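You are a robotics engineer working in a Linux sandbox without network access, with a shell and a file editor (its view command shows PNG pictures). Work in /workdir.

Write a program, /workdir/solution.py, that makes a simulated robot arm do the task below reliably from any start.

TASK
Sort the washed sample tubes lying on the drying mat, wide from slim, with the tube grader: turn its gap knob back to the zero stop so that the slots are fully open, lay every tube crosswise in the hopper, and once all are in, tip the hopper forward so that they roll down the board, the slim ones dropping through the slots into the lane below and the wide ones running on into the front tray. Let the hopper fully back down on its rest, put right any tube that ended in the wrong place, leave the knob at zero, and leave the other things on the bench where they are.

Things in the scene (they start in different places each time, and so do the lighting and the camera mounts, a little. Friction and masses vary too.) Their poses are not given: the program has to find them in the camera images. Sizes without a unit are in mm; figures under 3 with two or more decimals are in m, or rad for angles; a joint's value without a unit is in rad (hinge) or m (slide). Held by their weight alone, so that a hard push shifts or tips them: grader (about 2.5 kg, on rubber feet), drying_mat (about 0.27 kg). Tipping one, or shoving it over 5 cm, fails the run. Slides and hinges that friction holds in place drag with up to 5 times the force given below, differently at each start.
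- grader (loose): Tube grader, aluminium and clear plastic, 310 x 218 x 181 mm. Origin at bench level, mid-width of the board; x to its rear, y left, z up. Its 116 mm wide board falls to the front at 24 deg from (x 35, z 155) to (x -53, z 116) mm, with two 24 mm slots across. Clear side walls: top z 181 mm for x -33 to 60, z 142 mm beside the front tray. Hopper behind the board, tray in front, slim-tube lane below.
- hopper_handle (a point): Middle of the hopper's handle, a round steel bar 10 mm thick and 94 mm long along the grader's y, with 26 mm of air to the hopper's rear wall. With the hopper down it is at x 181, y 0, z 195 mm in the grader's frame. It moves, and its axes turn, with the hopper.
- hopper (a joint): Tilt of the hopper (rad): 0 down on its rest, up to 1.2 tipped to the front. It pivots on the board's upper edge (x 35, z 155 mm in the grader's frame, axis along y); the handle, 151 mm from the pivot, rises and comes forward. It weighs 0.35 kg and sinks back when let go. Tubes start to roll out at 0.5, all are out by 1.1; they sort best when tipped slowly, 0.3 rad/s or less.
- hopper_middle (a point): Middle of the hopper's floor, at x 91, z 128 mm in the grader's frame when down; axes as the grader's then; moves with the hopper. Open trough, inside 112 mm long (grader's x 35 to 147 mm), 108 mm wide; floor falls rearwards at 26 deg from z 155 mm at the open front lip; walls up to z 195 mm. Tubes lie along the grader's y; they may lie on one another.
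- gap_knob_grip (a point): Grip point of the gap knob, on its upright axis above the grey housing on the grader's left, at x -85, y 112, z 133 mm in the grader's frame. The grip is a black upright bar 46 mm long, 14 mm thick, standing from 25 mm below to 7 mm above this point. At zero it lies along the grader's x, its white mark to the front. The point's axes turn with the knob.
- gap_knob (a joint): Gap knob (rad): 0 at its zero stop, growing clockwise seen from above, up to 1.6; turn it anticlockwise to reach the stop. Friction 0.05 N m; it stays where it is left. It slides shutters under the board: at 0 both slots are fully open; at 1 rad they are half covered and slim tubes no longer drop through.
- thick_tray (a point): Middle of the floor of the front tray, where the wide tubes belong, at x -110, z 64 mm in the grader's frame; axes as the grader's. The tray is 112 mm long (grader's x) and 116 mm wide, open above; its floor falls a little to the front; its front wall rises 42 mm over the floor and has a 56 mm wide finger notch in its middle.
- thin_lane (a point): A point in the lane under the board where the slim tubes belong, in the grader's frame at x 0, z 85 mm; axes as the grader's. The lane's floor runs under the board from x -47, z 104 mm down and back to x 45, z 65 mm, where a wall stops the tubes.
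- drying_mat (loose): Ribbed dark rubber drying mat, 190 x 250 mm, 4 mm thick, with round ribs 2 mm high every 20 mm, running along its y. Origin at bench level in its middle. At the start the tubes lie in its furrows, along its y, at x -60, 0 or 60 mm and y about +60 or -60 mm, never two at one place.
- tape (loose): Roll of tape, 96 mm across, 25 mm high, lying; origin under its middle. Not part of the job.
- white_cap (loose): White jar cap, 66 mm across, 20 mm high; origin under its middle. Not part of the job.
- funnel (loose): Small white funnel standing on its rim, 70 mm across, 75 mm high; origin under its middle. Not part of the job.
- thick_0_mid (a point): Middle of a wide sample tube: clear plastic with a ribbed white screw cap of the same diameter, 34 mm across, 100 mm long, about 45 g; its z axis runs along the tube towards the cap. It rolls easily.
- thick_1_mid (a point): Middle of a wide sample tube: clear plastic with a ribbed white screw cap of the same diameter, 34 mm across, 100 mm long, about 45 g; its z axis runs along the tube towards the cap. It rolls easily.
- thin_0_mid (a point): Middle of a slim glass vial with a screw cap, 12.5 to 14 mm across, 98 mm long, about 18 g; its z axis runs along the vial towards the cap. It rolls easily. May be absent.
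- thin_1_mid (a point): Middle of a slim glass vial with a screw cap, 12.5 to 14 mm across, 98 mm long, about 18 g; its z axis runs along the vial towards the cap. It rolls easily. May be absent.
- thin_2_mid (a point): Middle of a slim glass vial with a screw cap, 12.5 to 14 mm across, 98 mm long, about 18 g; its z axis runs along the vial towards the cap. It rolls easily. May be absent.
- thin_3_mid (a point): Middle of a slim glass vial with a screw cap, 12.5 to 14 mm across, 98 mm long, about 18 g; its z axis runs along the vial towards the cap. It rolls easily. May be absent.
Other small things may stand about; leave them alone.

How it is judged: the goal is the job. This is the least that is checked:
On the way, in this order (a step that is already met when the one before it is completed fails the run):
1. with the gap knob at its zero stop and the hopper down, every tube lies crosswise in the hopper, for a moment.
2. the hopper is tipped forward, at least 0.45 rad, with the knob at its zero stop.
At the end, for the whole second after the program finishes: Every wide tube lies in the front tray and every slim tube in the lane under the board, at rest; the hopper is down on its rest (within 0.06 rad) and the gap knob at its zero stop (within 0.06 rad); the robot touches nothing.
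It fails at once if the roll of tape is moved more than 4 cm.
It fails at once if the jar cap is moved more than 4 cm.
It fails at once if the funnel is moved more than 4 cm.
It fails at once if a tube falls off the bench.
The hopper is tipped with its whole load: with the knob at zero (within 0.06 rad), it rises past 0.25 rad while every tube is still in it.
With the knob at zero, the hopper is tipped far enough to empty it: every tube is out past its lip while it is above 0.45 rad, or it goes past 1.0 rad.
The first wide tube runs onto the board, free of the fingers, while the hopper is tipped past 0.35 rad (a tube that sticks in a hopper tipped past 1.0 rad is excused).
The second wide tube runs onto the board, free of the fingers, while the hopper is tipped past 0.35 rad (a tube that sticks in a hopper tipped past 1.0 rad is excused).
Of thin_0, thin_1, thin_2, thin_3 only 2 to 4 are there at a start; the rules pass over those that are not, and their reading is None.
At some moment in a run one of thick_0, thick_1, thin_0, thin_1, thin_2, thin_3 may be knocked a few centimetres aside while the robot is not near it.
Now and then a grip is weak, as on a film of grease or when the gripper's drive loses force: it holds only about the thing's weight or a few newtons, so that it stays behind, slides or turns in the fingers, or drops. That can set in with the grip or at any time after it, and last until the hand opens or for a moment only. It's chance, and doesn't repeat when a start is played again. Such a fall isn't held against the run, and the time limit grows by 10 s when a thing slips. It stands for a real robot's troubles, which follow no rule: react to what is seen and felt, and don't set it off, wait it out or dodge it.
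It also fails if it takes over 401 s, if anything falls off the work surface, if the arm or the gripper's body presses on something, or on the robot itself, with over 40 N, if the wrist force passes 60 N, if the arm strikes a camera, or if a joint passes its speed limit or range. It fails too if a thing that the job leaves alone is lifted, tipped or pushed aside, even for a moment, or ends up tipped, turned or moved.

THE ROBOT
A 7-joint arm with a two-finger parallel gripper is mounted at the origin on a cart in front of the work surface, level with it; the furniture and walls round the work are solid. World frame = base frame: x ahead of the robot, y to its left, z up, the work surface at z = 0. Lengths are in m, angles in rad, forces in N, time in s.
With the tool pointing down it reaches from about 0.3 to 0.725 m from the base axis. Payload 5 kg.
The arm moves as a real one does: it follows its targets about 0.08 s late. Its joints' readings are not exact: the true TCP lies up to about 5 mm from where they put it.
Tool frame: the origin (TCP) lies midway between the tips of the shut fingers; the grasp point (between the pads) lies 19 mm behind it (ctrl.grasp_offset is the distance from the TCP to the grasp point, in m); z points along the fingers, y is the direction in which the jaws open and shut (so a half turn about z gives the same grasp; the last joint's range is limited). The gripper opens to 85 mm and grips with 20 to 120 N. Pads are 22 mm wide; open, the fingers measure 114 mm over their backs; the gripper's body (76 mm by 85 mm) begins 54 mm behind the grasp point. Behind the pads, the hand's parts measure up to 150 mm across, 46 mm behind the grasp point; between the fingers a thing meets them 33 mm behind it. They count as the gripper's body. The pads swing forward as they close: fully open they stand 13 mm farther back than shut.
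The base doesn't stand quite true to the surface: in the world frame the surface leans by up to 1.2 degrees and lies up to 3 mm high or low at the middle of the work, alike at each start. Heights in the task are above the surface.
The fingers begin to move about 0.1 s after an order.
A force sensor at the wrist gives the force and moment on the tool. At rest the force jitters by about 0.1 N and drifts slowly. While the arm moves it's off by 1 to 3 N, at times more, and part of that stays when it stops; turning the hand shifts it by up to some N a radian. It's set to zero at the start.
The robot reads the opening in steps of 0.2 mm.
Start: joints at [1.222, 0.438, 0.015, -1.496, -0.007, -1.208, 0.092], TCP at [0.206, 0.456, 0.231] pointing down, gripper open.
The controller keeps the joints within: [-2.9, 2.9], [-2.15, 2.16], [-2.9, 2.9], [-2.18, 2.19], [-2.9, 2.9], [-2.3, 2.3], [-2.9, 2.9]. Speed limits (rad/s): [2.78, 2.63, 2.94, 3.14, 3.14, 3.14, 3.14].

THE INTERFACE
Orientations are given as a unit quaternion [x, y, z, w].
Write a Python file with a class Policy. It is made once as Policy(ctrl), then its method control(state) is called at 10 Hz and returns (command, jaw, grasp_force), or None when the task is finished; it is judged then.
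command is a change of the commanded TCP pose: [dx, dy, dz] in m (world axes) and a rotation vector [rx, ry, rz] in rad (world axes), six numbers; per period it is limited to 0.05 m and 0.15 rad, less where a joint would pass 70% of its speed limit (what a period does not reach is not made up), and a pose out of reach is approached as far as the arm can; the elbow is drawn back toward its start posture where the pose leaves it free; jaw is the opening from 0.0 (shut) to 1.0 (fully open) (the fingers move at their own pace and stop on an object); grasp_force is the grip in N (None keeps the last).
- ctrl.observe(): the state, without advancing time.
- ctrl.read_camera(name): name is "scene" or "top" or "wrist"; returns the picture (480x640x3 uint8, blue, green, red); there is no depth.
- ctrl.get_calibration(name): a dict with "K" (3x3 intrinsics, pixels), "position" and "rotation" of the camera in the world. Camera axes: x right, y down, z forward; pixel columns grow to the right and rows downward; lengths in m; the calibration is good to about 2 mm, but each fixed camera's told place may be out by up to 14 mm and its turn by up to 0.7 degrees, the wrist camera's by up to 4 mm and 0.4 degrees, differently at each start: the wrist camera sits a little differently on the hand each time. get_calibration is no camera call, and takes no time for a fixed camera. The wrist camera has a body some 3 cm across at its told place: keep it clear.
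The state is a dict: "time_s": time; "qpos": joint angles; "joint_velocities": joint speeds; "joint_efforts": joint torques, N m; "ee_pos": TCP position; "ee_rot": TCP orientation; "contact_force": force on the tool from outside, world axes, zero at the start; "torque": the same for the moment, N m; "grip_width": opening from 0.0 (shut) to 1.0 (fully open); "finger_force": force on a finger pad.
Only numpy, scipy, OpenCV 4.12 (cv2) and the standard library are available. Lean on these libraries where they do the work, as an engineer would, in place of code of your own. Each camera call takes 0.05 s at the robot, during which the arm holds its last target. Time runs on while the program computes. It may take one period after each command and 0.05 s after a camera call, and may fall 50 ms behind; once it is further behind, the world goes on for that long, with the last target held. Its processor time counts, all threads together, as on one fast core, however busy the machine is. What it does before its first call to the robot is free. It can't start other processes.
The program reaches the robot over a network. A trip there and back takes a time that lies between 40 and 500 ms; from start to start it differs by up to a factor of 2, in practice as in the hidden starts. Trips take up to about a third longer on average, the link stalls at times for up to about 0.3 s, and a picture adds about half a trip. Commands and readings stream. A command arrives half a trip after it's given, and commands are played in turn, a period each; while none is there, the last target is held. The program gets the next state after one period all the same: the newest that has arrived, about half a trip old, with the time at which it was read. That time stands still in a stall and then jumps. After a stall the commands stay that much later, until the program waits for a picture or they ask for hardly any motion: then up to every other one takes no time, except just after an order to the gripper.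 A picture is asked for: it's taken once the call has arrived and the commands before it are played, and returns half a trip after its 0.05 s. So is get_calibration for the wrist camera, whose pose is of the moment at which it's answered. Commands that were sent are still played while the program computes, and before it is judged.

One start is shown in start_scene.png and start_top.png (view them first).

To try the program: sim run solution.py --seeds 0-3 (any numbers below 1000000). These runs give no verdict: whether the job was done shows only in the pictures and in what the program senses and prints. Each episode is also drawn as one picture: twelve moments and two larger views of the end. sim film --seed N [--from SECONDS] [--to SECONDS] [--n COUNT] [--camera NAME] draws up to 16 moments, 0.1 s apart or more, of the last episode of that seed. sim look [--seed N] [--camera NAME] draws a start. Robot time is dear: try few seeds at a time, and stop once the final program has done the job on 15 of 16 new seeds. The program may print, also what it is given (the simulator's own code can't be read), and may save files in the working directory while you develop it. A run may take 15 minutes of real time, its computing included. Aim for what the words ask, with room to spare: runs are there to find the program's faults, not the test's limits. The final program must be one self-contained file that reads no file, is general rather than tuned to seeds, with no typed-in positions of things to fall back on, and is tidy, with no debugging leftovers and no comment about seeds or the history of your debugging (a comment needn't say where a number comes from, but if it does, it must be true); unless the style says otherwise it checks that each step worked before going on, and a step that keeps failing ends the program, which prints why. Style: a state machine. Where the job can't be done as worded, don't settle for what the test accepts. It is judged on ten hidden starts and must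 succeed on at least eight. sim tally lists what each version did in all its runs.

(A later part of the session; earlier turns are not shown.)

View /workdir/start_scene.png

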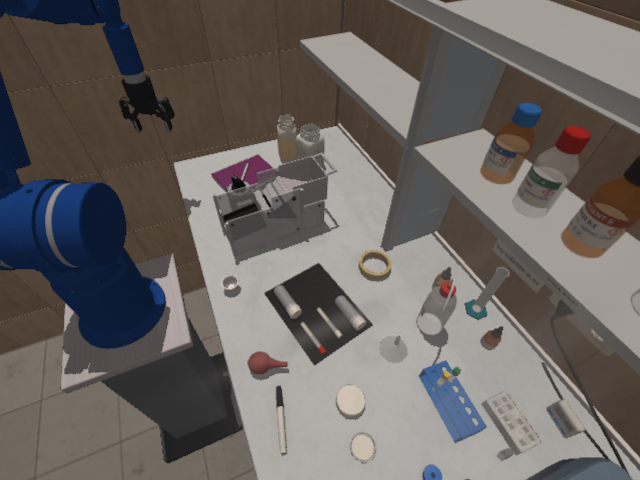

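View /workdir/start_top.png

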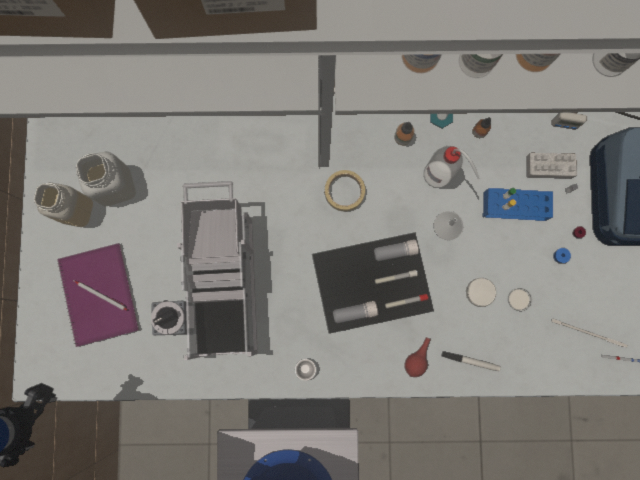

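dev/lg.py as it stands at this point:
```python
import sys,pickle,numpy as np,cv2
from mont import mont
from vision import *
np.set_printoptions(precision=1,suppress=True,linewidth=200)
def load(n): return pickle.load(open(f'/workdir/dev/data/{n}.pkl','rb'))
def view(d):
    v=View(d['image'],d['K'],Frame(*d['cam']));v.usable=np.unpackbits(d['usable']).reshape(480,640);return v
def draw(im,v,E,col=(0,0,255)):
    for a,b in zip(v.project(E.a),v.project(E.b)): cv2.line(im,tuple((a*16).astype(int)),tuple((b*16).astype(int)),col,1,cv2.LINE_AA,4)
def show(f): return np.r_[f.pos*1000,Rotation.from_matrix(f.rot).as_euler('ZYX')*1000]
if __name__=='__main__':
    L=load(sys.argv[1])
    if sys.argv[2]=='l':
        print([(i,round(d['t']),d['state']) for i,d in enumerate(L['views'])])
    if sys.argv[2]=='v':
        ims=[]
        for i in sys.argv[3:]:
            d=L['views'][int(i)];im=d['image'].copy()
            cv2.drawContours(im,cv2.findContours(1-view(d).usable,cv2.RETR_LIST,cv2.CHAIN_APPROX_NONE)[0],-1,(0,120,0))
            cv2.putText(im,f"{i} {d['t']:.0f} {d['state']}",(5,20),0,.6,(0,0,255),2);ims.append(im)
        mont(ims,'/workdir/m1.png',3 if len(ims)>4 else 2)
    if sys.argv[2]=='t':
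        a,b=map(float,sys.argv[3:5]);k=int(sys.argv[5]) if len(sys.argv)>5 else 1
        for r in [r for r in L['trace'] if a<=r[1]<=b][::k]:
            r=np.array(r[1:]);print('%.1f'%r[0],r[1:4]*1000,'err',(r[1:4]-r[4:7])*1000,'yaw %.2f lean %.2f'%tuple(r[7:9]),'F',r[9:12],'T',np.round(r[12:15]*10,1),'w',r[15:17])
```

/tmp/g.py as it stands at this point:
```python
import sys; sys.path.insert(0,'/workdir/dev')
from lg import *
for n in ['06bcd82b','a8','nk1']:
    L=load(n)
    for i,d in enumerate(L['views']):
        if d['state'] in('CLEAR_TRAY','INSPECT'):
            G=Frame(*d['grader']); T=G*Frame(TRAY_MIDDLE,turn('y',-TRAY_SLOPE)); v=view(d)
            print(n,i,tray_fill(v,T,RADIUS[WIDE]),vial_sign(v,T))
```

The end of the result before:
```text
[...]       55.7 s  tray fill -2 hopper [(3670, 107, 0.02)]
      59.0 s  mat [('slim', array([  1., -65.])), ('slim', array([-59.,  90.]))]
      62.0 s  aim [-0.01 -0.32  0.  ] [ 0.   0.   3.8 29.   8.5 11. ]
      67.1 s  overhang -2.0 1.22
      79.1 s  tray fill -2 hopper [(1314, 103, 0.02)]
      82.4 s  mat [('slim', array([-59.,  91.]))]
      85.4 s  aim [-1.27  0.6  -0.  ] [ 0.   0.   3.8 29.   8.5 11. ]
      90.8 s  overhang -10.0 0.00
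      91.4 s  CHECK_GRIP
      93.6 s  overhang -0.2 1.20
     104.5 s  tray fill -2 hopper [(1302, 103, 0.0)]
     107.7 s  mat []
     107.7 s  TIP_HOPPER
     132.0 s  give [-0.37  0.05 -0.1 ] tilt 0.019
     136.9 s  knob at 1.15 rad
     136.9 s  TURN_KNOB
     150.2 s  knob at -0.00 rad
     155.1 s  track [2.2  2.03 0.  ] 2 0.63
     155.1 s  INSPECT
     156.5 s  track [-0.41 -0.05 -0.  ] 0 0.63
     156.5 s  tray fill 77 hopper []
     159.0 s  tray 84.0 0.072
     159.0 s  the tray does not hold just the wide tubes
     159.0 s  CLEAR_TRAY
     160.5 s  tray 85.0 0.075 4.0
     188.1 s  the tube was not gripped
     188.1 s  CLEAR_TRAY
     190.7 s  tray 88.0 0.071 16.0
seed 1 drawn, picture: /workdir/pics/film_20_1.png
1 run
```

```bash
cd /workdir/dev; python3 lg.py 550dbb34 l; python3 lg.py 550dbb34 t 152 183 5
```

View /workdir/pics/film_23_21.png

```text
[(0, 0, 'SURVEY'), (1, 7, 'FIND_GRADER'), (2, 11, 'CHECK_KNOB'), (3, 24, 'CHECK_KNOB'), (4, 29, 'VIEW_EMPTY'), (5, 32, 'CHOOSE_TUBE'), (6, 35, 'AIM'), (7, 41, 'TAKE_TUBE'), (8, 46, 'LOAD_TUBE'), (9, 53, 'CHECK_LOAD'), (10, 56, 'CHOOSE_TUBE'), (11, 59, 'AIM'), (12, 65, 'TAKE_TUBE'), (13, 69, 'LOAD_TUBE'), (14, 76, 'CHECK_LOAD'), (15, 79, 'CHOOSE_TUBE'), (16, 83, 'AIM'), (17, 88, 'TAKE_TUBE'), (18, 93, 'LOAD_TUBE'), (19, 99, 'CHECK_LOAD'), (20, 103, 'CHOOSE_TUBE'), (21, 106, 'AIM'), (22, 111, 'TAKE_TUBE'), (23, 116, 'LOAD_TUBE'), (24, 123, 'CHECK_LOAD'), (25, 126, 'CHOOSE_TUBE'), (26, 130, 'AIM'), (27, 135, 'TAKE_TUBE'), (28, 140, 'LOAD_TUBE'), (29, 146, 'CHECK_LOAD'), (30, 150, 'CHOOSE_TUBE'), (31, 155, 'SEARCH_BENCH'), (32, 185, 'INSPECT'), (33, 212, 'INSPECT'), (34, 215, 'INSPECT')]
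152.1 [494.9  82.6 303.9] err [  54.8 -119.2   -2.2] yaw 1.15 lean 0.00 F [-0.8 -0.5  0.8] T [-0.   0.3  0.2] w [85.1  0. ]
152.6 [445.  195.9 309.9] err [ 87.7 -95.4   5.9] yaw 1.15 lean 0.00 F [1.2 0.  0.6] T [0.1 0.1 0.2] w [85.1  0. ]
153.1 [358.9 289.7 308.5] err [ 84.5 -91.2   6.7] yaw 1.15 lean 0.00 F [ 0. -1.  1.] T [0.3 0.5 0.2] w [85.1  0. ]
153.6 [305.7 346.8 306. ] err [  96.  -104.    31.8] yaw 1.15 lean 0.00 F [-0.2 -0.   1.2] T [0.2 0.3 0.2] w [85.1  0. ]
154.2 [221.4 436.4 296.5] err [ 15.9 -19.   65.7] yaw 1.15 lean 0.00 F [-0.  -1.6 -1.1] T [-0.4  0.8  0.2] w [85.1  0. ]
154.7 [205.9 456.5 236.1] err [0.5 1.1 5.3] yaw 1.15 lean 0.00 F [ 0.6 -0.5 -0.3] T [-0.1  0.2  0.2] w [85.1  0. ]
155.1 [205.  453.7 230.2] err [-0.4 -1.8 -0.6] yaw 1.15 lean 0.00 F [ 0.1 -0.7  0.2] T [-0.2  0.2 -0. ] w [85.1  0. ]
156.5 [205.6 455.9 231.2] err [ -4.1   5.1 -43.1] yaw 1.15 lean 0.00 F [-0.1 -0.5 -0.3] T [-0.1  0.2  0.2] w [85.1  0. ]
156.9 [206.  454.3 266.1] err [-68.4  73.5 -35.8] yaw 1.15 lean 0.00 F [-1.3 -0.3  0.3] T [0.2 0.5 0.2] w [85.1  0. ]
157.5 [264.5 394.  302.3] err [-92.8 102.8  -1.6] yaw 1.15 lean 0.00 F [ 0.  -0.2  1. ] T [0.1 0.5 0.2] w [85.1  0. ]
158.0 [344.8 303.5 305. ] err [-95.5 101.9  -1.1] yaw 1.15 lean 0.00 F [ 0.9 -0.1  0.3] T [ 0.1 -0.   0.2] w [85.1  0. ]
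158.5 [433.2 210.6 309.5] err [-56.2  62.1   2. ] yaw 1.15 lean 0.00 F [ 1.1 -0.2  0. ] T [0. 0. 0.] w [85.1  0. ]
158.9 [486.3 149.4 310.1] err [-3.7  1.5  2.7] yaw 1.15 lean 0.00 F [ 0.5 -0.9  0. ] T [-0.6 -0.   0.1] w [85.1  0. ]
159.4 [490.6 149.2 308. ] err [-3.8  3.2  1.9] yaw 1.16 lean 0.00 F [ 0.3 -0.4  0.5] T [0.1 0.2 0.2] w [85.1  0. ]
160.0 [491.2 147.3 306.6] err [-87.4  29.6  26.6] yaw 1.40 lean 0.03 F [ 0.5 -0.5  0.1] T [0.3 0.4 0.2] w [72.9  0. ]
160.5 [562.9 119.2 288.5] err [-99.1  -9.3  56.3] yaw 1.46 lean 0.19 F [ 0.1 -1.3 -0.6] T [-0.1 -0.   0.1] w [24.  0.]
161.0 [655.9 128.2 245.2] err [-11.4  -1.3  24.7] yaw 1.46 lean 0.20 F [-0.6  0.9  1. ] T [0.3 1.2 0.2] w [24.  0.]
161.5 [667.6 129.7 222.3] err [0.3 0.3 1.7] yaw 1.46 lean 0.20 F [ 0.6 -0.3 -0.2] T [0.2 1.5 0.2] w [24.  0.]
162.0 [667.5 129.4 221.7] err [-1.3  0.   7.9] yaw 1.46 lean 0.20 F [ 0.7 -0.4  0.4] T [0.1 1.5 0.3] w [24.  0.]
162.5 [668.7 129.7 214.1] err [-2.4  0.4 11.6] yaw 1.46 lean 0.20 F [ 0.3 -0.4  0. ] T [0.2 1.4 0.3] w [24.  0.]
163.0 [671.2 128.7 202.8] err [-2.2 -0.6 11.1] yaw 1.46 lean 0.20 F [ 0.4 -0.5 -0.2] T [-0.   1.4  0.3] w [24.  0.]
163.4 [673.3 130.  193. ] err [-0.3  0.7  1.8] yaw 1.46 lean 0.20 F [ 0.7 -0.4  0.1] T [0.2 1.4 0.2] w [24.  0.]
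164.0 [673.7 129.6 191.3] err [0.2 0.3 0.2] yaw 1.46 lean 0.20 F [ 0.6 -0.1  0. ] T [0.1 1.7 0.4] w [24.  0.]
164.5 [673.5 129.3 191. ] err [-0.1 -0.  -0.2] yaw 1.46 lean 0.20 F [2.  1.5 0.6] T [ 1.3 -2.5  0.2] w [ 8.9 24.2]
165.0 [673.9 129.2 191. ] err [ 2.7 -0.2 -9. ] yaw 1.46 lean 0.23 F [-0.2 -2.5  6.4] T [-3.9  1.  -0.8] w [ 8.9 23.3]
165.5 [672.6 129.4 195.4] err [  6.4  -0.3 -18.7] yaw 1.46 lean 0.28 F [11.  -4.3  1. ] T [ -7.2 -18.9  -1.1] w [ 8.9 22.7]
165.9 [668.7 129.7 207.4] err [  8.5  -0.2 -20.6] yaw 1.46 lean 0.33 F [11.2 -5.4  1.2] T [ -8.4 -17.9  -1.8] w [ 8.9 22.7]
166.5 [661.7 130.3 223.4] err [  9.   -0.1 -17.7] yaw 1.46 lean 0.38 F [ 9.8 -5.1  1.5] T [ -7.8 -15.1  -2.2] w [ 8.9 22.6]
167.0 [654.  131.  236.7] err [  6.3   0.2 -11.9] yaw 1.46 lean 0.41 F [ 9.6 -4.   1.8] T [ -6.7 -14.2  -2.3] w [ 8.9 22.5]
167.5 [648.7 131.5 244.2] err [  6.6   0.3 -11.6] yaw 1.46 lean 0.44 F [ 7.5 -3.8  2.1] T [ -6.7 -11.2  -2.9] w [ 8.9 22.4]
168.0 [643.3 132.  251.1] err [  7.2   0.4 -11.4] yaw 1.46 lean 0.47 F [ 6.8 -4.5  2. ] T [-6.5 -9.9 -2.5] w [ 8.9 22.4]
168.5 [637.7 132.6 257.5] err [  7.9   0.3 -11.5] yaw 1.46 lean 0.50 F [ 6.2 -4.6  2.1] T [-5.9 -9.5 -2.8] w [ 8.9 22.3]
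169.0 [630.9 133.2 264.3] err [  7.9   0.4 -10.7] yaw 1.46 lean 0.53 F [ 5.9 -3.7  2.4] T [-5.3 -8.8 -2.7] w [ 8.9 22.3]
169.5 [624.4 133.8 270. ] err [  8.6   0.4 -10.5] yaw 1.46 lean 0.56 F [ 5.  -4.2  2.2] T [-5.4 -6.8 -3.1] w [ 8.9 22.3]
170.0 [617.  134.6 275.8] err [ 8.7  0.4 -9.8] yaw 1.46 lean 0.59 F [ 4.6 -4.2  1.9] T [-5. -6. -3.] w [ 8.9 22.2]
170.5 [609.6 135.3 281. ] err [ 8.9  0.4 -9.2] yaw 1.46 lean 0.62 F [ 4.6 -3.4  2.9] T [-4.7 -5.4 -3.4] w [ 8.9 22.2]
171.0 [600.1 136.  286.8] err [ 7.6  0.3 -7.4] yaw 1.46 lean 0.65 F [ -3.4   3.6 -14.4] T [ 8.8 23.6  3.5] w [ 8.9 21.5]
171.5 [591.8 136.5 291.4] err [ 7.7 -0.1 -5.7] yaw 1.46 lean 0.68 F [ -3.5   2.  -16.7] T [ 6.7 29.4  2. ] w [ 8.7 21.3]
172.0 [586.  136.2 296.7] err [10.6 -1.3 -2.7] yaw 1.46 lean 0.71 F [ -2.1   0.7 -18.3] T [ 4.5 27.7  1.3] w [ 8.7 21. ]
172.5 [578.2 137.6 301.8] err [11.4 -0.9  0.7] yaw 1.46 lean 0.74 F [ -0.6  -0.1 -15.8] T [ 1.8 25.2  0.3] w [ 8.7 21. ]
173.0 [569.7 138.3 302.3] err [ 6.5 -0.6  0.7] yaw 1.46 lean 0.75 F [ 1.6 -5.  -2.3] T [-5.6  4.6 -4.5] w [ 8.9 21.4]
173.5 [563.5 138.9 302.8] err [0.3 0.2 1.3] yaw 1.46 lean 0.75 F [ 3.7 -8.8 18.5] T [-12.9 -23.9  -9.2] w [ 8.9 22.8]
174.0 [563.9 138.6 302.7] err [ 0.4 -0.   0.3] yaw 1.46 lean 0.75 F [ 5.3 -0.9 21.4] T [ -3.1 -29.4   0.6] w [ 8.9 23. ]
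174.5 [563.7 138.7 302.8] err [-10.6   1.3   2.4] yaw 1.46 lean 0.71 F [ 4.7 -1.1 15.3] T [ -2.7 -20.6  -0. ] w [ 8.9 22.5]
174.9 [568.2 138.3 302.2] err [-23.7   2.8   8. ] yaw 1.46 lean 0.65 F [ 4.  -2.7 15.1] T [ -4.1 -19.   -2.7] w [ 8.9 22.7]
175.4 [588.1 136.5 297.5] err [-20.6   2.7  11.6] yaw 1.46 lean 0.59 F [ 6.3 -1.4 18.4] T [ -3.1 -25.   -0.4] w [ 8.9 22.9]
175.9 [604.8 135.  291.3] err [-19.8   2.8  15.7] yaw 1.46 lean 0.53 F [5.6 2.7 9.7] T [  3.8 -11.2   4.3] w [ 8.9 22.3]
176.5 [622.8 133.4 281.6] err [-15.9   2.4  18.7] yaw 1.46 lean 0.46 F [5.  3.9 6.9] T [ 7.5 -9.8  6.6] w [ 8.9 22.4]
177.0 [637.9 132.2 270.5] err [-13.4   2.1  22. ] yaw 1.46 lean 0.40 F [7.8 5.5 9.1] T [  7.9 -16.8   6.5] w [ 8.9 22.7]
177.4 [651.6 131.  257.6] err [-10.6   1.7  24.9] yaw 1.46 lean 0.34 F [12.1  4.   9.9] T [  7.7 -23.9   6.2] w [ 8.9 22.9]
178.0 [664.8 130.  241.4] err [-5.5  1.1 23.4] yaw 1.46 lean 0.29 F [16.1  4.7 11. ] T [  7.2 -30.8   5.5] w [ 8.9 23.2]
178.5 [673.8 128.3 224.8] err [ 0.4 -0.5 12.3] yaw 1.46 lean 0.27 F [15.9  1.4  8.8] T [  2.  -29.4   3. ] w [ 8.9 23.2]
179.0 [676.9 128.  217.3] err [ 0.6 -0.7 10.4] yaw 1.46 lean 0.25 F [17.7 -5.7  8.2] T [-10.2 -31.   -0.5] w [ 8.9 23.3]
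179.4 [679.3 127.9 211.8] err [ 0.3 -0.5 10.6] yaw 1.46 lean 0.23 F [17.6 -5.9  7. ] T [-11.  -30.2  -0.8] w [ 8.9 23.4]
179.9 [681.8 127.7 205.4] err [ 0.9 -0.5  9. ] yaw 1.46 lean 0.21 F [15.7 -6.1  5.7] T [-10.8 -27.1  -0.7] w [ 8.9 23.3]
180.5 [684.1 127.5 198.7] err [ 3.1 -0.6  2.3] yaw 1.46 lean 0.21 F [14.2 -6.4  4.2] T [-10.2 -23.8  -0.6] w [ 8.9 23.3]
181.0 [684.  127.7 197.1] err [ 3.1 -0.5  0.7] yaw 1.46 lean 0.21 F [ 0.1 -0.8 -0.5] T [0.3 1.6 0.4] w [12.4  0. ]
181.4 [681.3 128.6 195.7] err [ 2.   0.4 -7.8] yaw 1.46 lean 0.21 F [ 0.5 -0.2  0.5] T [0.  1.6 0.1] w [24.  0.]
181.9 [681.1 128.5 195.9] err [  9.5   0.1 -42.8] yaw 1.46 lean 0.21 F [ 0.9 -0.4 -0.2] T [0.1 1.7 0.3] w [24.  0.]
182.4 [674.  128.6 227.1] err [  8.    0.2 -32.9] yaw 1.46 lean 0.21 F [1.4 0.  0.3] T [0.2 1.3 0.3] w [24.  0.]
183.0 [667.6 128.8 261. ] err [65.4  8.  -8.3] yaw 1.46 lean 0.12 F [ 0.8 -0.8  0.2] T [0.4 1.4 0.3] w [24.  0.]
```

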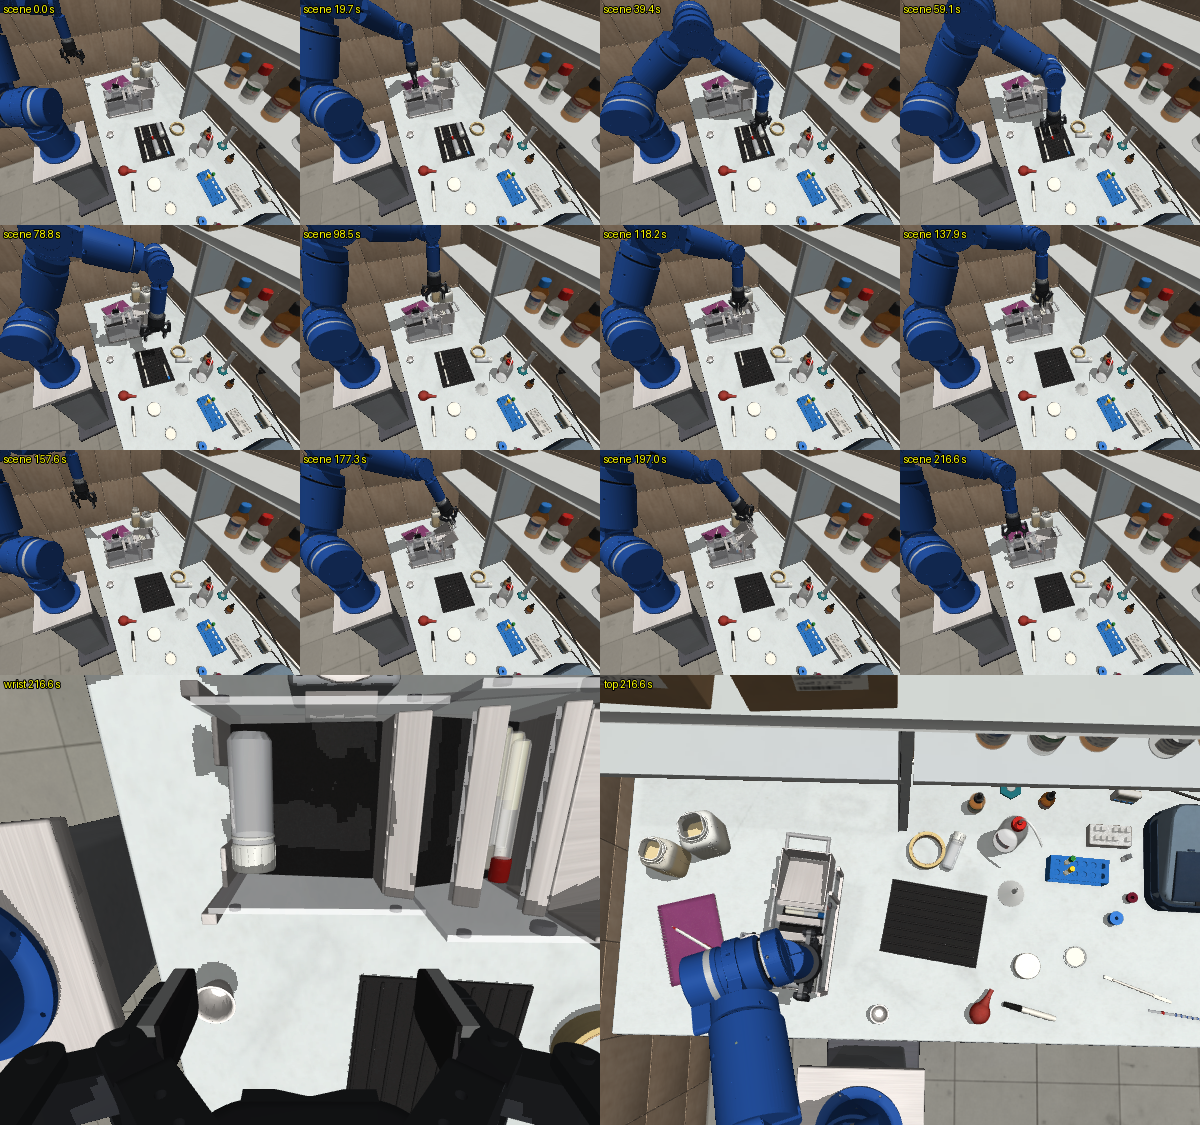

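```bash
cd /workdir/dev; cp data/550dbb34.pkl data/a21.pkl; cp data/b4070161.pkl data/a20.pkl; cp data/b5048e25.pkl data/a22.pkl; cp data/06bcd82b.pkl data/nk2.pkl; cat > /tmp/g.py <<'E'
import sys; sys.path.insert(0,'/workdir/dev')
from lg import *
L=load('a21'); f,t=view(L['views'][0]),view(L['views'][31]); d=L['views'][31]
mat=fit_rigid(f, MAT_EDGES, rough_mat(f), (3 * MM, 3 * MM, 0, 0, 0, 0.03), (4, 2))[0]
W=Frame(*d['mat'])*mat.inverse(); G=Frame(*d['grader'])
for p in new_on_bench(f,t,mat,W.inverse()*G)[:6]: print(show(W*p.frame),p.length*1e3,p.area*1e6, np.hypot(*(W*p.frame).pos[:2]))
cv2.imwrite('/workdir/m1.png',cv2.resize(t.image[130:330,250:520],None,fx=4,fy=4,interpolation=cv2.INTER_CUBIC))
E
python3 /tmp/g.py;  python3 lg.py a20 t 161 182 5;  python3 lg.py a22 t 168 188 5; cd ..; sim film --seed 21 --from 36 --to 56 --n 16 --camera top
```

View /workdir/m1.png

View /workdir/pics/part_10_21.png

```text
[ 707.5 -173.5   18.6 1597.8   -6.5  -30.4] 163.1165771484375 13958.623684124555 0.7284500543968936
[  88.3  100.8    1.9 1465.2  -10.4  -29.2] 123.08781433105469 654.968320028638 0.13400642986638955
[306.2 157.5   8.9 836.1 -25.6 -17.5] 11.394063949584961 36.258736671181396 0.3443079880596054
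[249.8 512.7   9.8  95.9 -30.7   4.3] 7.032454013824463 20.49558362364769 0.5703246289620422
[ 230.1  536.     9.4 1600.1   -6.4  -30.4] 4.727552890777588 15.281944130081683 0.5832794862015415
[ 322.7  266.5   10.2 1328.5  -14.3  -27.5] 20.658933639526367 13.044075687881557 0.41855041842691104
161.1 [594.7 116.1 271.9] err [-54.3 -25.4  41.5] yaw 1.58 lean 0.19 F [-0.7  0.8  0.5] T [ 0.1  0.5 -0. ] w [24.  0.]
161.6 [650.5 147.3 227.5] err [-3.3  4.6  8.5] yaw 1.58 lean 0.20 F [-0.  -0.4 -0.9] T [ 0.   1.3 -0.1] w [24.  0.]
162.0 [653.9 142.7 220.4] err [ 0.1 -0.1  1.4] yaw 1.58 lean 0.20 F [-0.3 -0.2 -0.2] T [-0.   1.5 -0.1] w [24.  0.]
162.6 [654.3 142.3 218.9] err [-1.3 -0.6  9.1] yaw 1.58 lean 0.20 F [-0.8 -0.5 -0. ] T [-0.1  1.5 -0. ] w [24.  0.]
163.1 [656.3 143.1 208.3] err [-1.6  0.1  9.7] yaw 1.58 lean 0.20 F [-0.3 -0.4 -0.5] T [ 0.   1.4 -0.1] w [24.  0.]
163.6 [658.6 143.3 197.1] err [-1.2  0.2  7.5] yaw 1.58 lean 0.20 F [ 0.1 -0.9  0.3] T [-0.1  1.4 -0.1] w [24.  0.]
164.1 [659.9 143.3 189.7] err [0.1 0.2 0.2] yaw 1.58 lean 0.20 F [-0.3 -0.6  0.1] T [-0.1  1.4 -0. ] w [24.  0.]
164.6 [659.7 143.3 189.7] err [-0.1  0.2  0.2] yaw 1.58 lean 0.20 F [ 0.2 -0.6 -0.2] T [-0.1  1.5 -0.2] w [24.  0.]
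165.1 [659.4 143.3 189.7] err [ 0.4  0.3 -2.8] yaw 1.58 lean 0.21 F [-7.4 -1.3  0.4] T [-1.4 14.1 -0.7] w [ 8.9 22.7]
165.6 [659.2 143.3 190.3] err [  4.7   0.4 -16.5] yaw 1.58 lean 0.26 F [ 6.5 -0.4 -0.9] T [ -0.5 -10.8  -0.6] w [ 8.9 22.4]
166.1 [654.4 143.1 205.6] err [  5.5   0.4 -15.2] yaw 1.58 lean 0.31 F [ 7.1 -0.5 -1.1] T [  0.1 -11.   -0.6] w [ 8.9 22.3]
166.6 [648.4 143.  219.8] err [  6.4   0.5 -14.3] yaw 1.58 lean 0.36 F [ 7.1 -2.8 -0.5] T [ -3.1 -11.3  -1.5] w [ 8.9 22.2]
167.1 [641.2 142.9 232.7] err [  5.4   0.7 -11.1] yaw 1.58 lean 0.40 F [ 8.  -3.7  0.4] T [ -6.2 -13.4  -2.6] w [ 8.9 22.1]
167.6 [635.2 142.8 241.7] err [ 4.7  0.8 -9.4] yaw 1.58 lean 0.43 F [ 7.5 -4.5  1.2] T [ -7.  -12.1  -3.3] w [ 8.9 22.1]
168.1 [629.8 142.6 248.8] err [ 5.   0.9 -9.3] yaw 1.58 lean 0.46 F [ 6.8 -4.1  0.4] T [ -6.  -10.1  -3.2] w [ 8.9 22. ]
168.6 [623.9 142.4 255.5] err [ 5.3  1.  -9.1] yaw 1.58 lean 0.49 F [ 5.9 -3.9  0.5] T [-5.4 -8.4 -3. ] w [ 8.9 21.9]
169.0 [618.  142.3 261.6] err [ 6.   1.  -9.1] yaw 1.58 lean 0.52 F [ 4.6 -3.1  1.3] T [-4.6 -7.1 -2.8] w [ 8.9 21.9]
169.6 [610.6 142.1 268.4] err [ 5.6  1.  -8.1] yaw 1.58 lean 0.55 F [ 3.9 -2.7  1. ] T [-3.4 -5.4 -2.5] w [ 8.9 21.8]
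170.1 [601.5 141.6 275.9] err [ 3.9  0.7 -5.6] yaw 1.58 lean 0.58 F [ -5.3   0.7 -12.7] T [ 2.7 22.5  1.1] w [ 8.9 21.3]
170.6 [594.7 141.4 280.5] err [ 5.   0.6 -5.2] yaw 1.58 lean 0.61 F [ -5.    2.1 -14.4] T [ 3.3 23.8  1.6] w [ 8.9 21.2]
171.1 [586.7 141.2 285.3] err [ 5.1  0.6 -4.1] yaw 1.58 lean 0.64 F [ -4.9   1.2 -14.8] T [ 3.4 25.7  1.6] w [ 8.9 21.1]
171.6 [579.6 140.8 290.5] err [ 6.4  0.3 -2. ] yaw 1.58 lean 0.67 F [ -3.4  -0.  -16. ] T [ 1.  25.5  0.2] w [ 8.9 20.9]
172.1 [571.4 140.9 294.2] err [ 6.6  0.5 -0.9] yaw 1.58 lean 0.70 F [ -2.8  -0.  -16.8] T [ 0.7 26.9  0.6] w [ 8.9 20.8]
172.6 [564.4 141.  298.7] err [8.1 0.7 1.6] yaw 1.58 lean 0.73 F [ 0.2 -2.2 -8. ] T [-2.4 12.  -1.4] w [ 8.9 20.9]
173.1 [556.2 140.8 300.4] err [6.6 0.6 1.4] yaw 1.58 lean 0.75 F [ 2.6 -3.5  5.6] T [-4.8 -8.8 -4.4] w [ 8.9 21.6]
173.5 [550.4 140.7 301.1] err [0.7 0.6 1.7] yaw 1.58 lean 0.75 F [ 5.8 -6.4 25.3] T [ -7.9 -37.   -8.2] w [ 8.9 23.1]
174.1 [550.5 140.6 301.1] err [0.6 0.5 0.7] yaw 1.58 lean 0.75 F [ 4.5 -2.6 17.7] T [ -2.5 -25.7  -2.8] w [ 8.9 22.5]
174.6 [550.4 140.7 301.3] err [-3.2  0.7  1.2] yaw 1.58 lean 0.74 F [ 3.  -3.7  7.7] T [ -4.4 -11.4  -4.2] w [ 8.9 21.8]
175.1 [559.4 140.9 299.5] err [-11.8   0.6   5. ] yaw 1.58 lean 0.68 F [ 4.5 -2.9 18. ] T [ -3.1 -25.5  -4. ] w [ 8.9 22.7]
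175.5 [575.9 141.2 294.7] err [-12.3   0.5   7.6] yaw 1.58 lean 0.61 F [ 7.5  3.1 18.9] T [  6.1 -28.1   4.6] w [ 8.9 22.8]
176.1 [592.9 141.6 287.7] err [-11.4   0.5  10.2] yaw 1.58 lean 0.55 F [1.9 7.7 4.8] T [12.2 -3.9  9.2] w [ 8.9 21.8]
176.6 [609.3 142.2 278. ] err [-9.5  0.5 12.5] yaw 1.58 lean 0.49 F [4.8 7.9 7.5] T [ 13.6 -10.9   9.1] w [ 8.9 22.1]
177.1 [624.6 142.9 266.1] err [-7.3  0.7 14.2] yaw 1.58 lean 0.43 F [7.1 6.3 7.5] T [ 11.7 -14.5   7.1] w [ 8.9 22.3]
177.6 [636.1 142.4 254. ] err [-7.3 -0.4 17.3] yaw 1.58 lean 0.36 F [9.3 5.1 9.5] T [  9.2 -20.7   4.8] w [ 8.9 22.5]
178.1 [648.  142.4 238.1] err [-4.9 -0.8 17.9] yaw 1.58 lean 0.30 F [11.4  2.5  8.5] T [  5.2 -22.9   2.5] w [ 8.9 22.6]
178.6 [656.7 142.4 220.7] err [-0.3 -0.9  8.3] yaw 1.58 lean 0.27 F [12.3 -3.1  6.4] T [ -4.5 -23.4  -1.2] w [ 8.9 22.6]
179.1 [659.1 142.8 213. ] err [-0.5 -0.5  6.2] yaw 1.58 lean 0.25 F [10.1 -3.5  4.4] T [ -5.2 -17.8  -1.2] w [ 8.9 22.6]
179.6 [661.5 142.9 207.1] err [-0.4 -0.5  6.1] yaw 1.58 lean 0.23 F [10.3 -3.6  3.2] T [ -5.  -16.4  -1.1] w [ 8.9 22.6]
180.1 [663.7 143.  201. ] err [-0.4 -0.4  5.9] yaw 1.58 lean 0.21 F [ 8.7 -3.4  2.4] T [ -5.2 -15.1  -1.1] w [ 8.9 22.6]
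180.6 [665.5 143.1 195.4] err [ 1.  -0.4  1.5] yaw 1.58 lean 0.21 F [ 8.9 -3.3  2.5] T [ -5.4 -14.1  -1.4] w [ 8.9 22.6]
181.1 [666.2 143.1 193.2] err [ 1.7 -0.3 -0.7] yaw 1.58 lean 0.21 F [ 4.2 -5.6  0.6] T [-8.1 -4.8 -1.9] w [ 8.9 22.5]
181.6 [663.6 143.1 191.3] err [-0.4 -0.3 -4.3] yaw 1.58 lean 0.21 F [ 0.  -0.2 -0.7] T [-0.1  1.4  0. ] w [24.  0.]
168.0 [656.6 127.2 218.9] err [0.3 0.4 1.3] yaw 1.62 lean 0.20 F [-0.3 -0.2  0.7] T [-0.   1.6  0.1] w [24.  0.]
168.5 [656.3 126.3 218. ] err [-1.7 -0.8  9.4] yaw 1.62 lean 0.20 F [ 0.2 -0.7  0.6] T [-0.2  1.5  0.1] w [24.  0.]
169.0 [658.3 127.3 209.2] err [-2.1 -0.1 11.9] yaw 1.62 lean 0.20 F [ 0.3 -0.3  0.4] T [-0.1  1.6  0.1] w [24.  0.]
169.5 [660.7 127.7 197.2] err [-1.5  0.1  9. ] yaw 1.62 lean 0.20 F [ 0.1 -0.8  0.4] T [0.1 1.6 0.1] w [24.  0.]
170.0 [662.3 127.9 188.4] err [0.  0.3 0.2] yaw 1.62 lean 0.20 F [-0.2 -0.3  0.2] T [-0.1  1.5  0. ] w [24.  0.]
170.5 [662.2 127.7 188.4] err [-0.   0.1  0.2] yaw 1.62 lean 0.20 F [-0.2 -0.6  0.7] T [0.  1.3 0. ] w [24.  0.]
171.0 [661.9 128.2 188.3] err [-0.3  0.6  0.1] yaw 1.62 lean 0.20 F [-1.8 -0.9 -0.1] T [-1.5  4.3 -0.6] w [ 8.9 22.7]
171.5 [662.  128.1 188.3] err [  3.9   0.9 -14.4] yaw 1.62 lean 0.25 F [-8.8  1.5 -2.9] T [ 2.6 18.   0.4] w [ 8.9 22.6]
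172.0 [657.7 127.7 202.7] err [  5.1   1.  -13.9] yaw 1.62 lean 0.30 F [-2.3  3.4 -4.1] T [7.3 6.9 1.2] w [ 8.9 22.4]
172.5 [652.6 127.3 215.5] err [  7.    1.  -14.5] yaw 1.62 lean 0.35 F [-3.4  4.3 -5.2] T [7.7 8.8 2.1] w [ 8.9 22.3]
173.0 [645.5 126.9 229. ] err [  6.9   1.  -11.4] yaw 1.62 lean 0.39 F [-3.1  4.4 -4.5] T [7.6 9.3 2.3] w [ 8.9 22.2]
173.5 [637.8 126.5 240.9] err [ 4.7  0.9 -6.6] yaw 1.62 lean 0.42 F [-3.2  1.4 -6.7] T [ 3.5 12.1  1.7] w [ 8.9 22. ]
174.0 [632.8 126.2 247.6] err [ 5.6  1.  -6.5] yaw 1.62 lean 0.45 F [-3.9  2.2 -7.6] T [ 3.6 14.9  1.6] w [ 8.9 21.9]
174.5 [626.9 125.9 254.4] err [ 6.1  1.  -5.9] yaw 1.62 lean 0.48 F [-4.   2.2 -8.4] T [ 4.3 15.   2.2] w [ 8.9 21.8]
175.0 [621.1 125.5 260.4] err [ 7.1  1.  -5.6] yaw 1.62 lean 0.51 F [-4.2  2.3 -8.8] T [ 4.7 15.   2.6] w [ 8.9 21.8]
175.5 [614. 125. 267.] err [ 6.9  0.9 -4.4] yaw 1.62 lean 0.54 F [-3.   3.3 -7.1] T [ 5.3 14.8  2.8] w [ 8.9 21.8]
176.0 [607.2 124.6 272.5] err [ 7.4  0.8 -3.8] yaw 1.62 lean 0.57 F [-1.3  4.1 -5.8] T [ 7.1 10.4  4.3] w [ 8.9 21.8]
176.5 [600.5 124.2 277.2] err [ 8.2  0.7 -3.7] yaw 1.62 lean 0.60 F [ 0.6  4.  -3. ] T [7.4 4.7 4.7] w [ 8.9 21.8]
177.0 [592.5 123.7 282.2] err [ 7.9  0.6 -3. ] yaw 1.62 lean 0.63 F [2.8 3.8 1.6] T [ 6.1 -2.7  3.9] w [ 8.9 22. ]
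177.5 [585.1 123.3 286.3] err [ 8.3  0.6 -2.7] yaw 1.62 lean 0.66 F [4.1 3.1 3.9] T [ 5.1 -5.9  2.9] w [ 8.9 22. ]
178.0 [577.1 122.9 290. ] err [ 8.4  0.6 -2.4] yaw 1.62 lean 0.69 F [4.5 1.5 6.2] T [ 3.4 -9.3  1.7] w [ 8.9 22.1]
178.5 [569.  122.5 293.3] err [ 8.5  0.6 -2.1] yaw 1.62 lean 0.72 F [3.4 1.7 2.2] T [ 3.3 -2.7  2.1] w [ 8.9 21.8]
179.0 [560.3 122.  296.4] err [ 8.3  0.5 -1. ] yaw 1.62 lean 0.75 F [-0.8  1.3 -8.8] T [ 2.7 14.9  2.4] w [ 8.9 21.3]
179.5 [552.4 121.4 298.4] err [ 0.4 -0.   1.3] yaw 1.62 lean 0.75 F [ 0.7  4.  -5.6] T [ 6.3 10.9  5. ] w [ 8.9 21.5]
180.0 [552.5 121.5 298. ] err [0.4 0.2 0.4] yaw 1.62 lean 0.75 F [ 4.8  1.9 16.2] T [  4.5 -22.    2.3] w [ 8.9 22.7]
180.5 [552.5 121.7 298.1] err [0.4 0.3 0. ] yaw 1.62 lean 0.75 F [2.7 0.4 6.5] T [ 1.5 -7.4  0.4] w [ 8.9 22.1]
181.0 [552.2 121.2 298.3] err [-17.4  -1.1   5.4] yaw 1.62 lean 0.69 F [ 0.   8.6 -1.3] T [12.7  5.9 10.6] w [ 8.9 21.8]
181.5 [570.3 122.4 292.7] err [-16.2  -1.    7.2] yaw 1.62 lean 0.63 F [2.9 6.4 8.3] T [10.5 -8.8  6.9] w [ 8.9 22.5]
182.0 [584.3 123.  286.9] err [-17.9  -1.6  10.9] yaw 1.62 lean 0.56 F [-2.5  7.7 -5.4] T [10.1 14.7  6.6] w [ 8.9 21.6]
182.5 [596.5 123.4 280.2] err [-20.   -2.3  15.8] yaw 1.62 lean 0.50 F [-2.1  7.  -2. ] T [12.  10.8  7.2] w [ 8.9 21.6]
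183.0 [612.8 124.7 268.6] err [-16.5  -1.8  17.5] yaw 1.62 lean 0.44 F [-0.1 -2.9 -0.5] T [-2.7  6.  -2.2] w [ 8.9 21.5]
183.5 [626.  125.7 256. ] err [-14.4  -1.5  19.8] yaw 1.62 lean 0.38 F [ 1.5 -6.5  0.7] T [-9.   2.6 -5.2] w [ 8.9 21.5]
184.0 [638.  126.5 241.4] err [-11.7  -1.2  21.4] yaw 1.62 lean 0.31 F [ 1.8 -5.9  0.9] T [-9.3  1.2 -4.5] w [ 8.9 21.6]
184.5 [646.9 127.8 227.3] err [-7.3 -0.1 17.3] yaw 1.62 lean 0.28 F [ 3.9 -6.8  1.6] T [-11.9  -3.6  -4.5] w [ 8.9 21.6]
185.0 [654.5 128.9 211.3] err [-1.8  1.1  6.8] yaw 1.62 lean 0.26 F [ 5.7 -5.6  2.1] T [-8.8 -7.7 -2.8] w [ 8.9 21.8]
185.5 [656.4 129.  206.5] err [-1.9  1.2  7.7] yaw 1.62 lean 0.24 F [ 4.9 -6.1  1.8] T [-9.8 -5.3 -2.9] w [ 8.9 21.8]
185.9 [658.1 129.1 201.7] err [-2.   1.3  8.6] yaw 1.62 lean 0.22 F [ 4.4 -6.3  1.8] T [-9.2 -4.9 -2.6] w [ 8.9 21.8]
186.5 [660.2 129.2 195.2] err [-0.6  1.4  4.4] yaw 1.62 lean 0.21 F [ 3.9 -5.1  1.4] T [-8.4 -4.4 -2.4] w [ 8.9 21.9]
187.0 [661.5 129.3 190.5] err [ 0.7  1.5 -0.2] yaw 1.62 lean 0.21 F [ 2.6 -5.1  0.4] T [-8.8 -0.9 -2.1] w [ 8.9 21.9]
187.5 [662.1 130.  190.4] err [ 1.3  2.3 -0.4] yaw 1.62 lean 0.21 F [-0.1 -0.8  0.8] T [-0.3  1.5  0.4] w [24.  0.]
picture: /workdir/pics/part_10_21.png
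```

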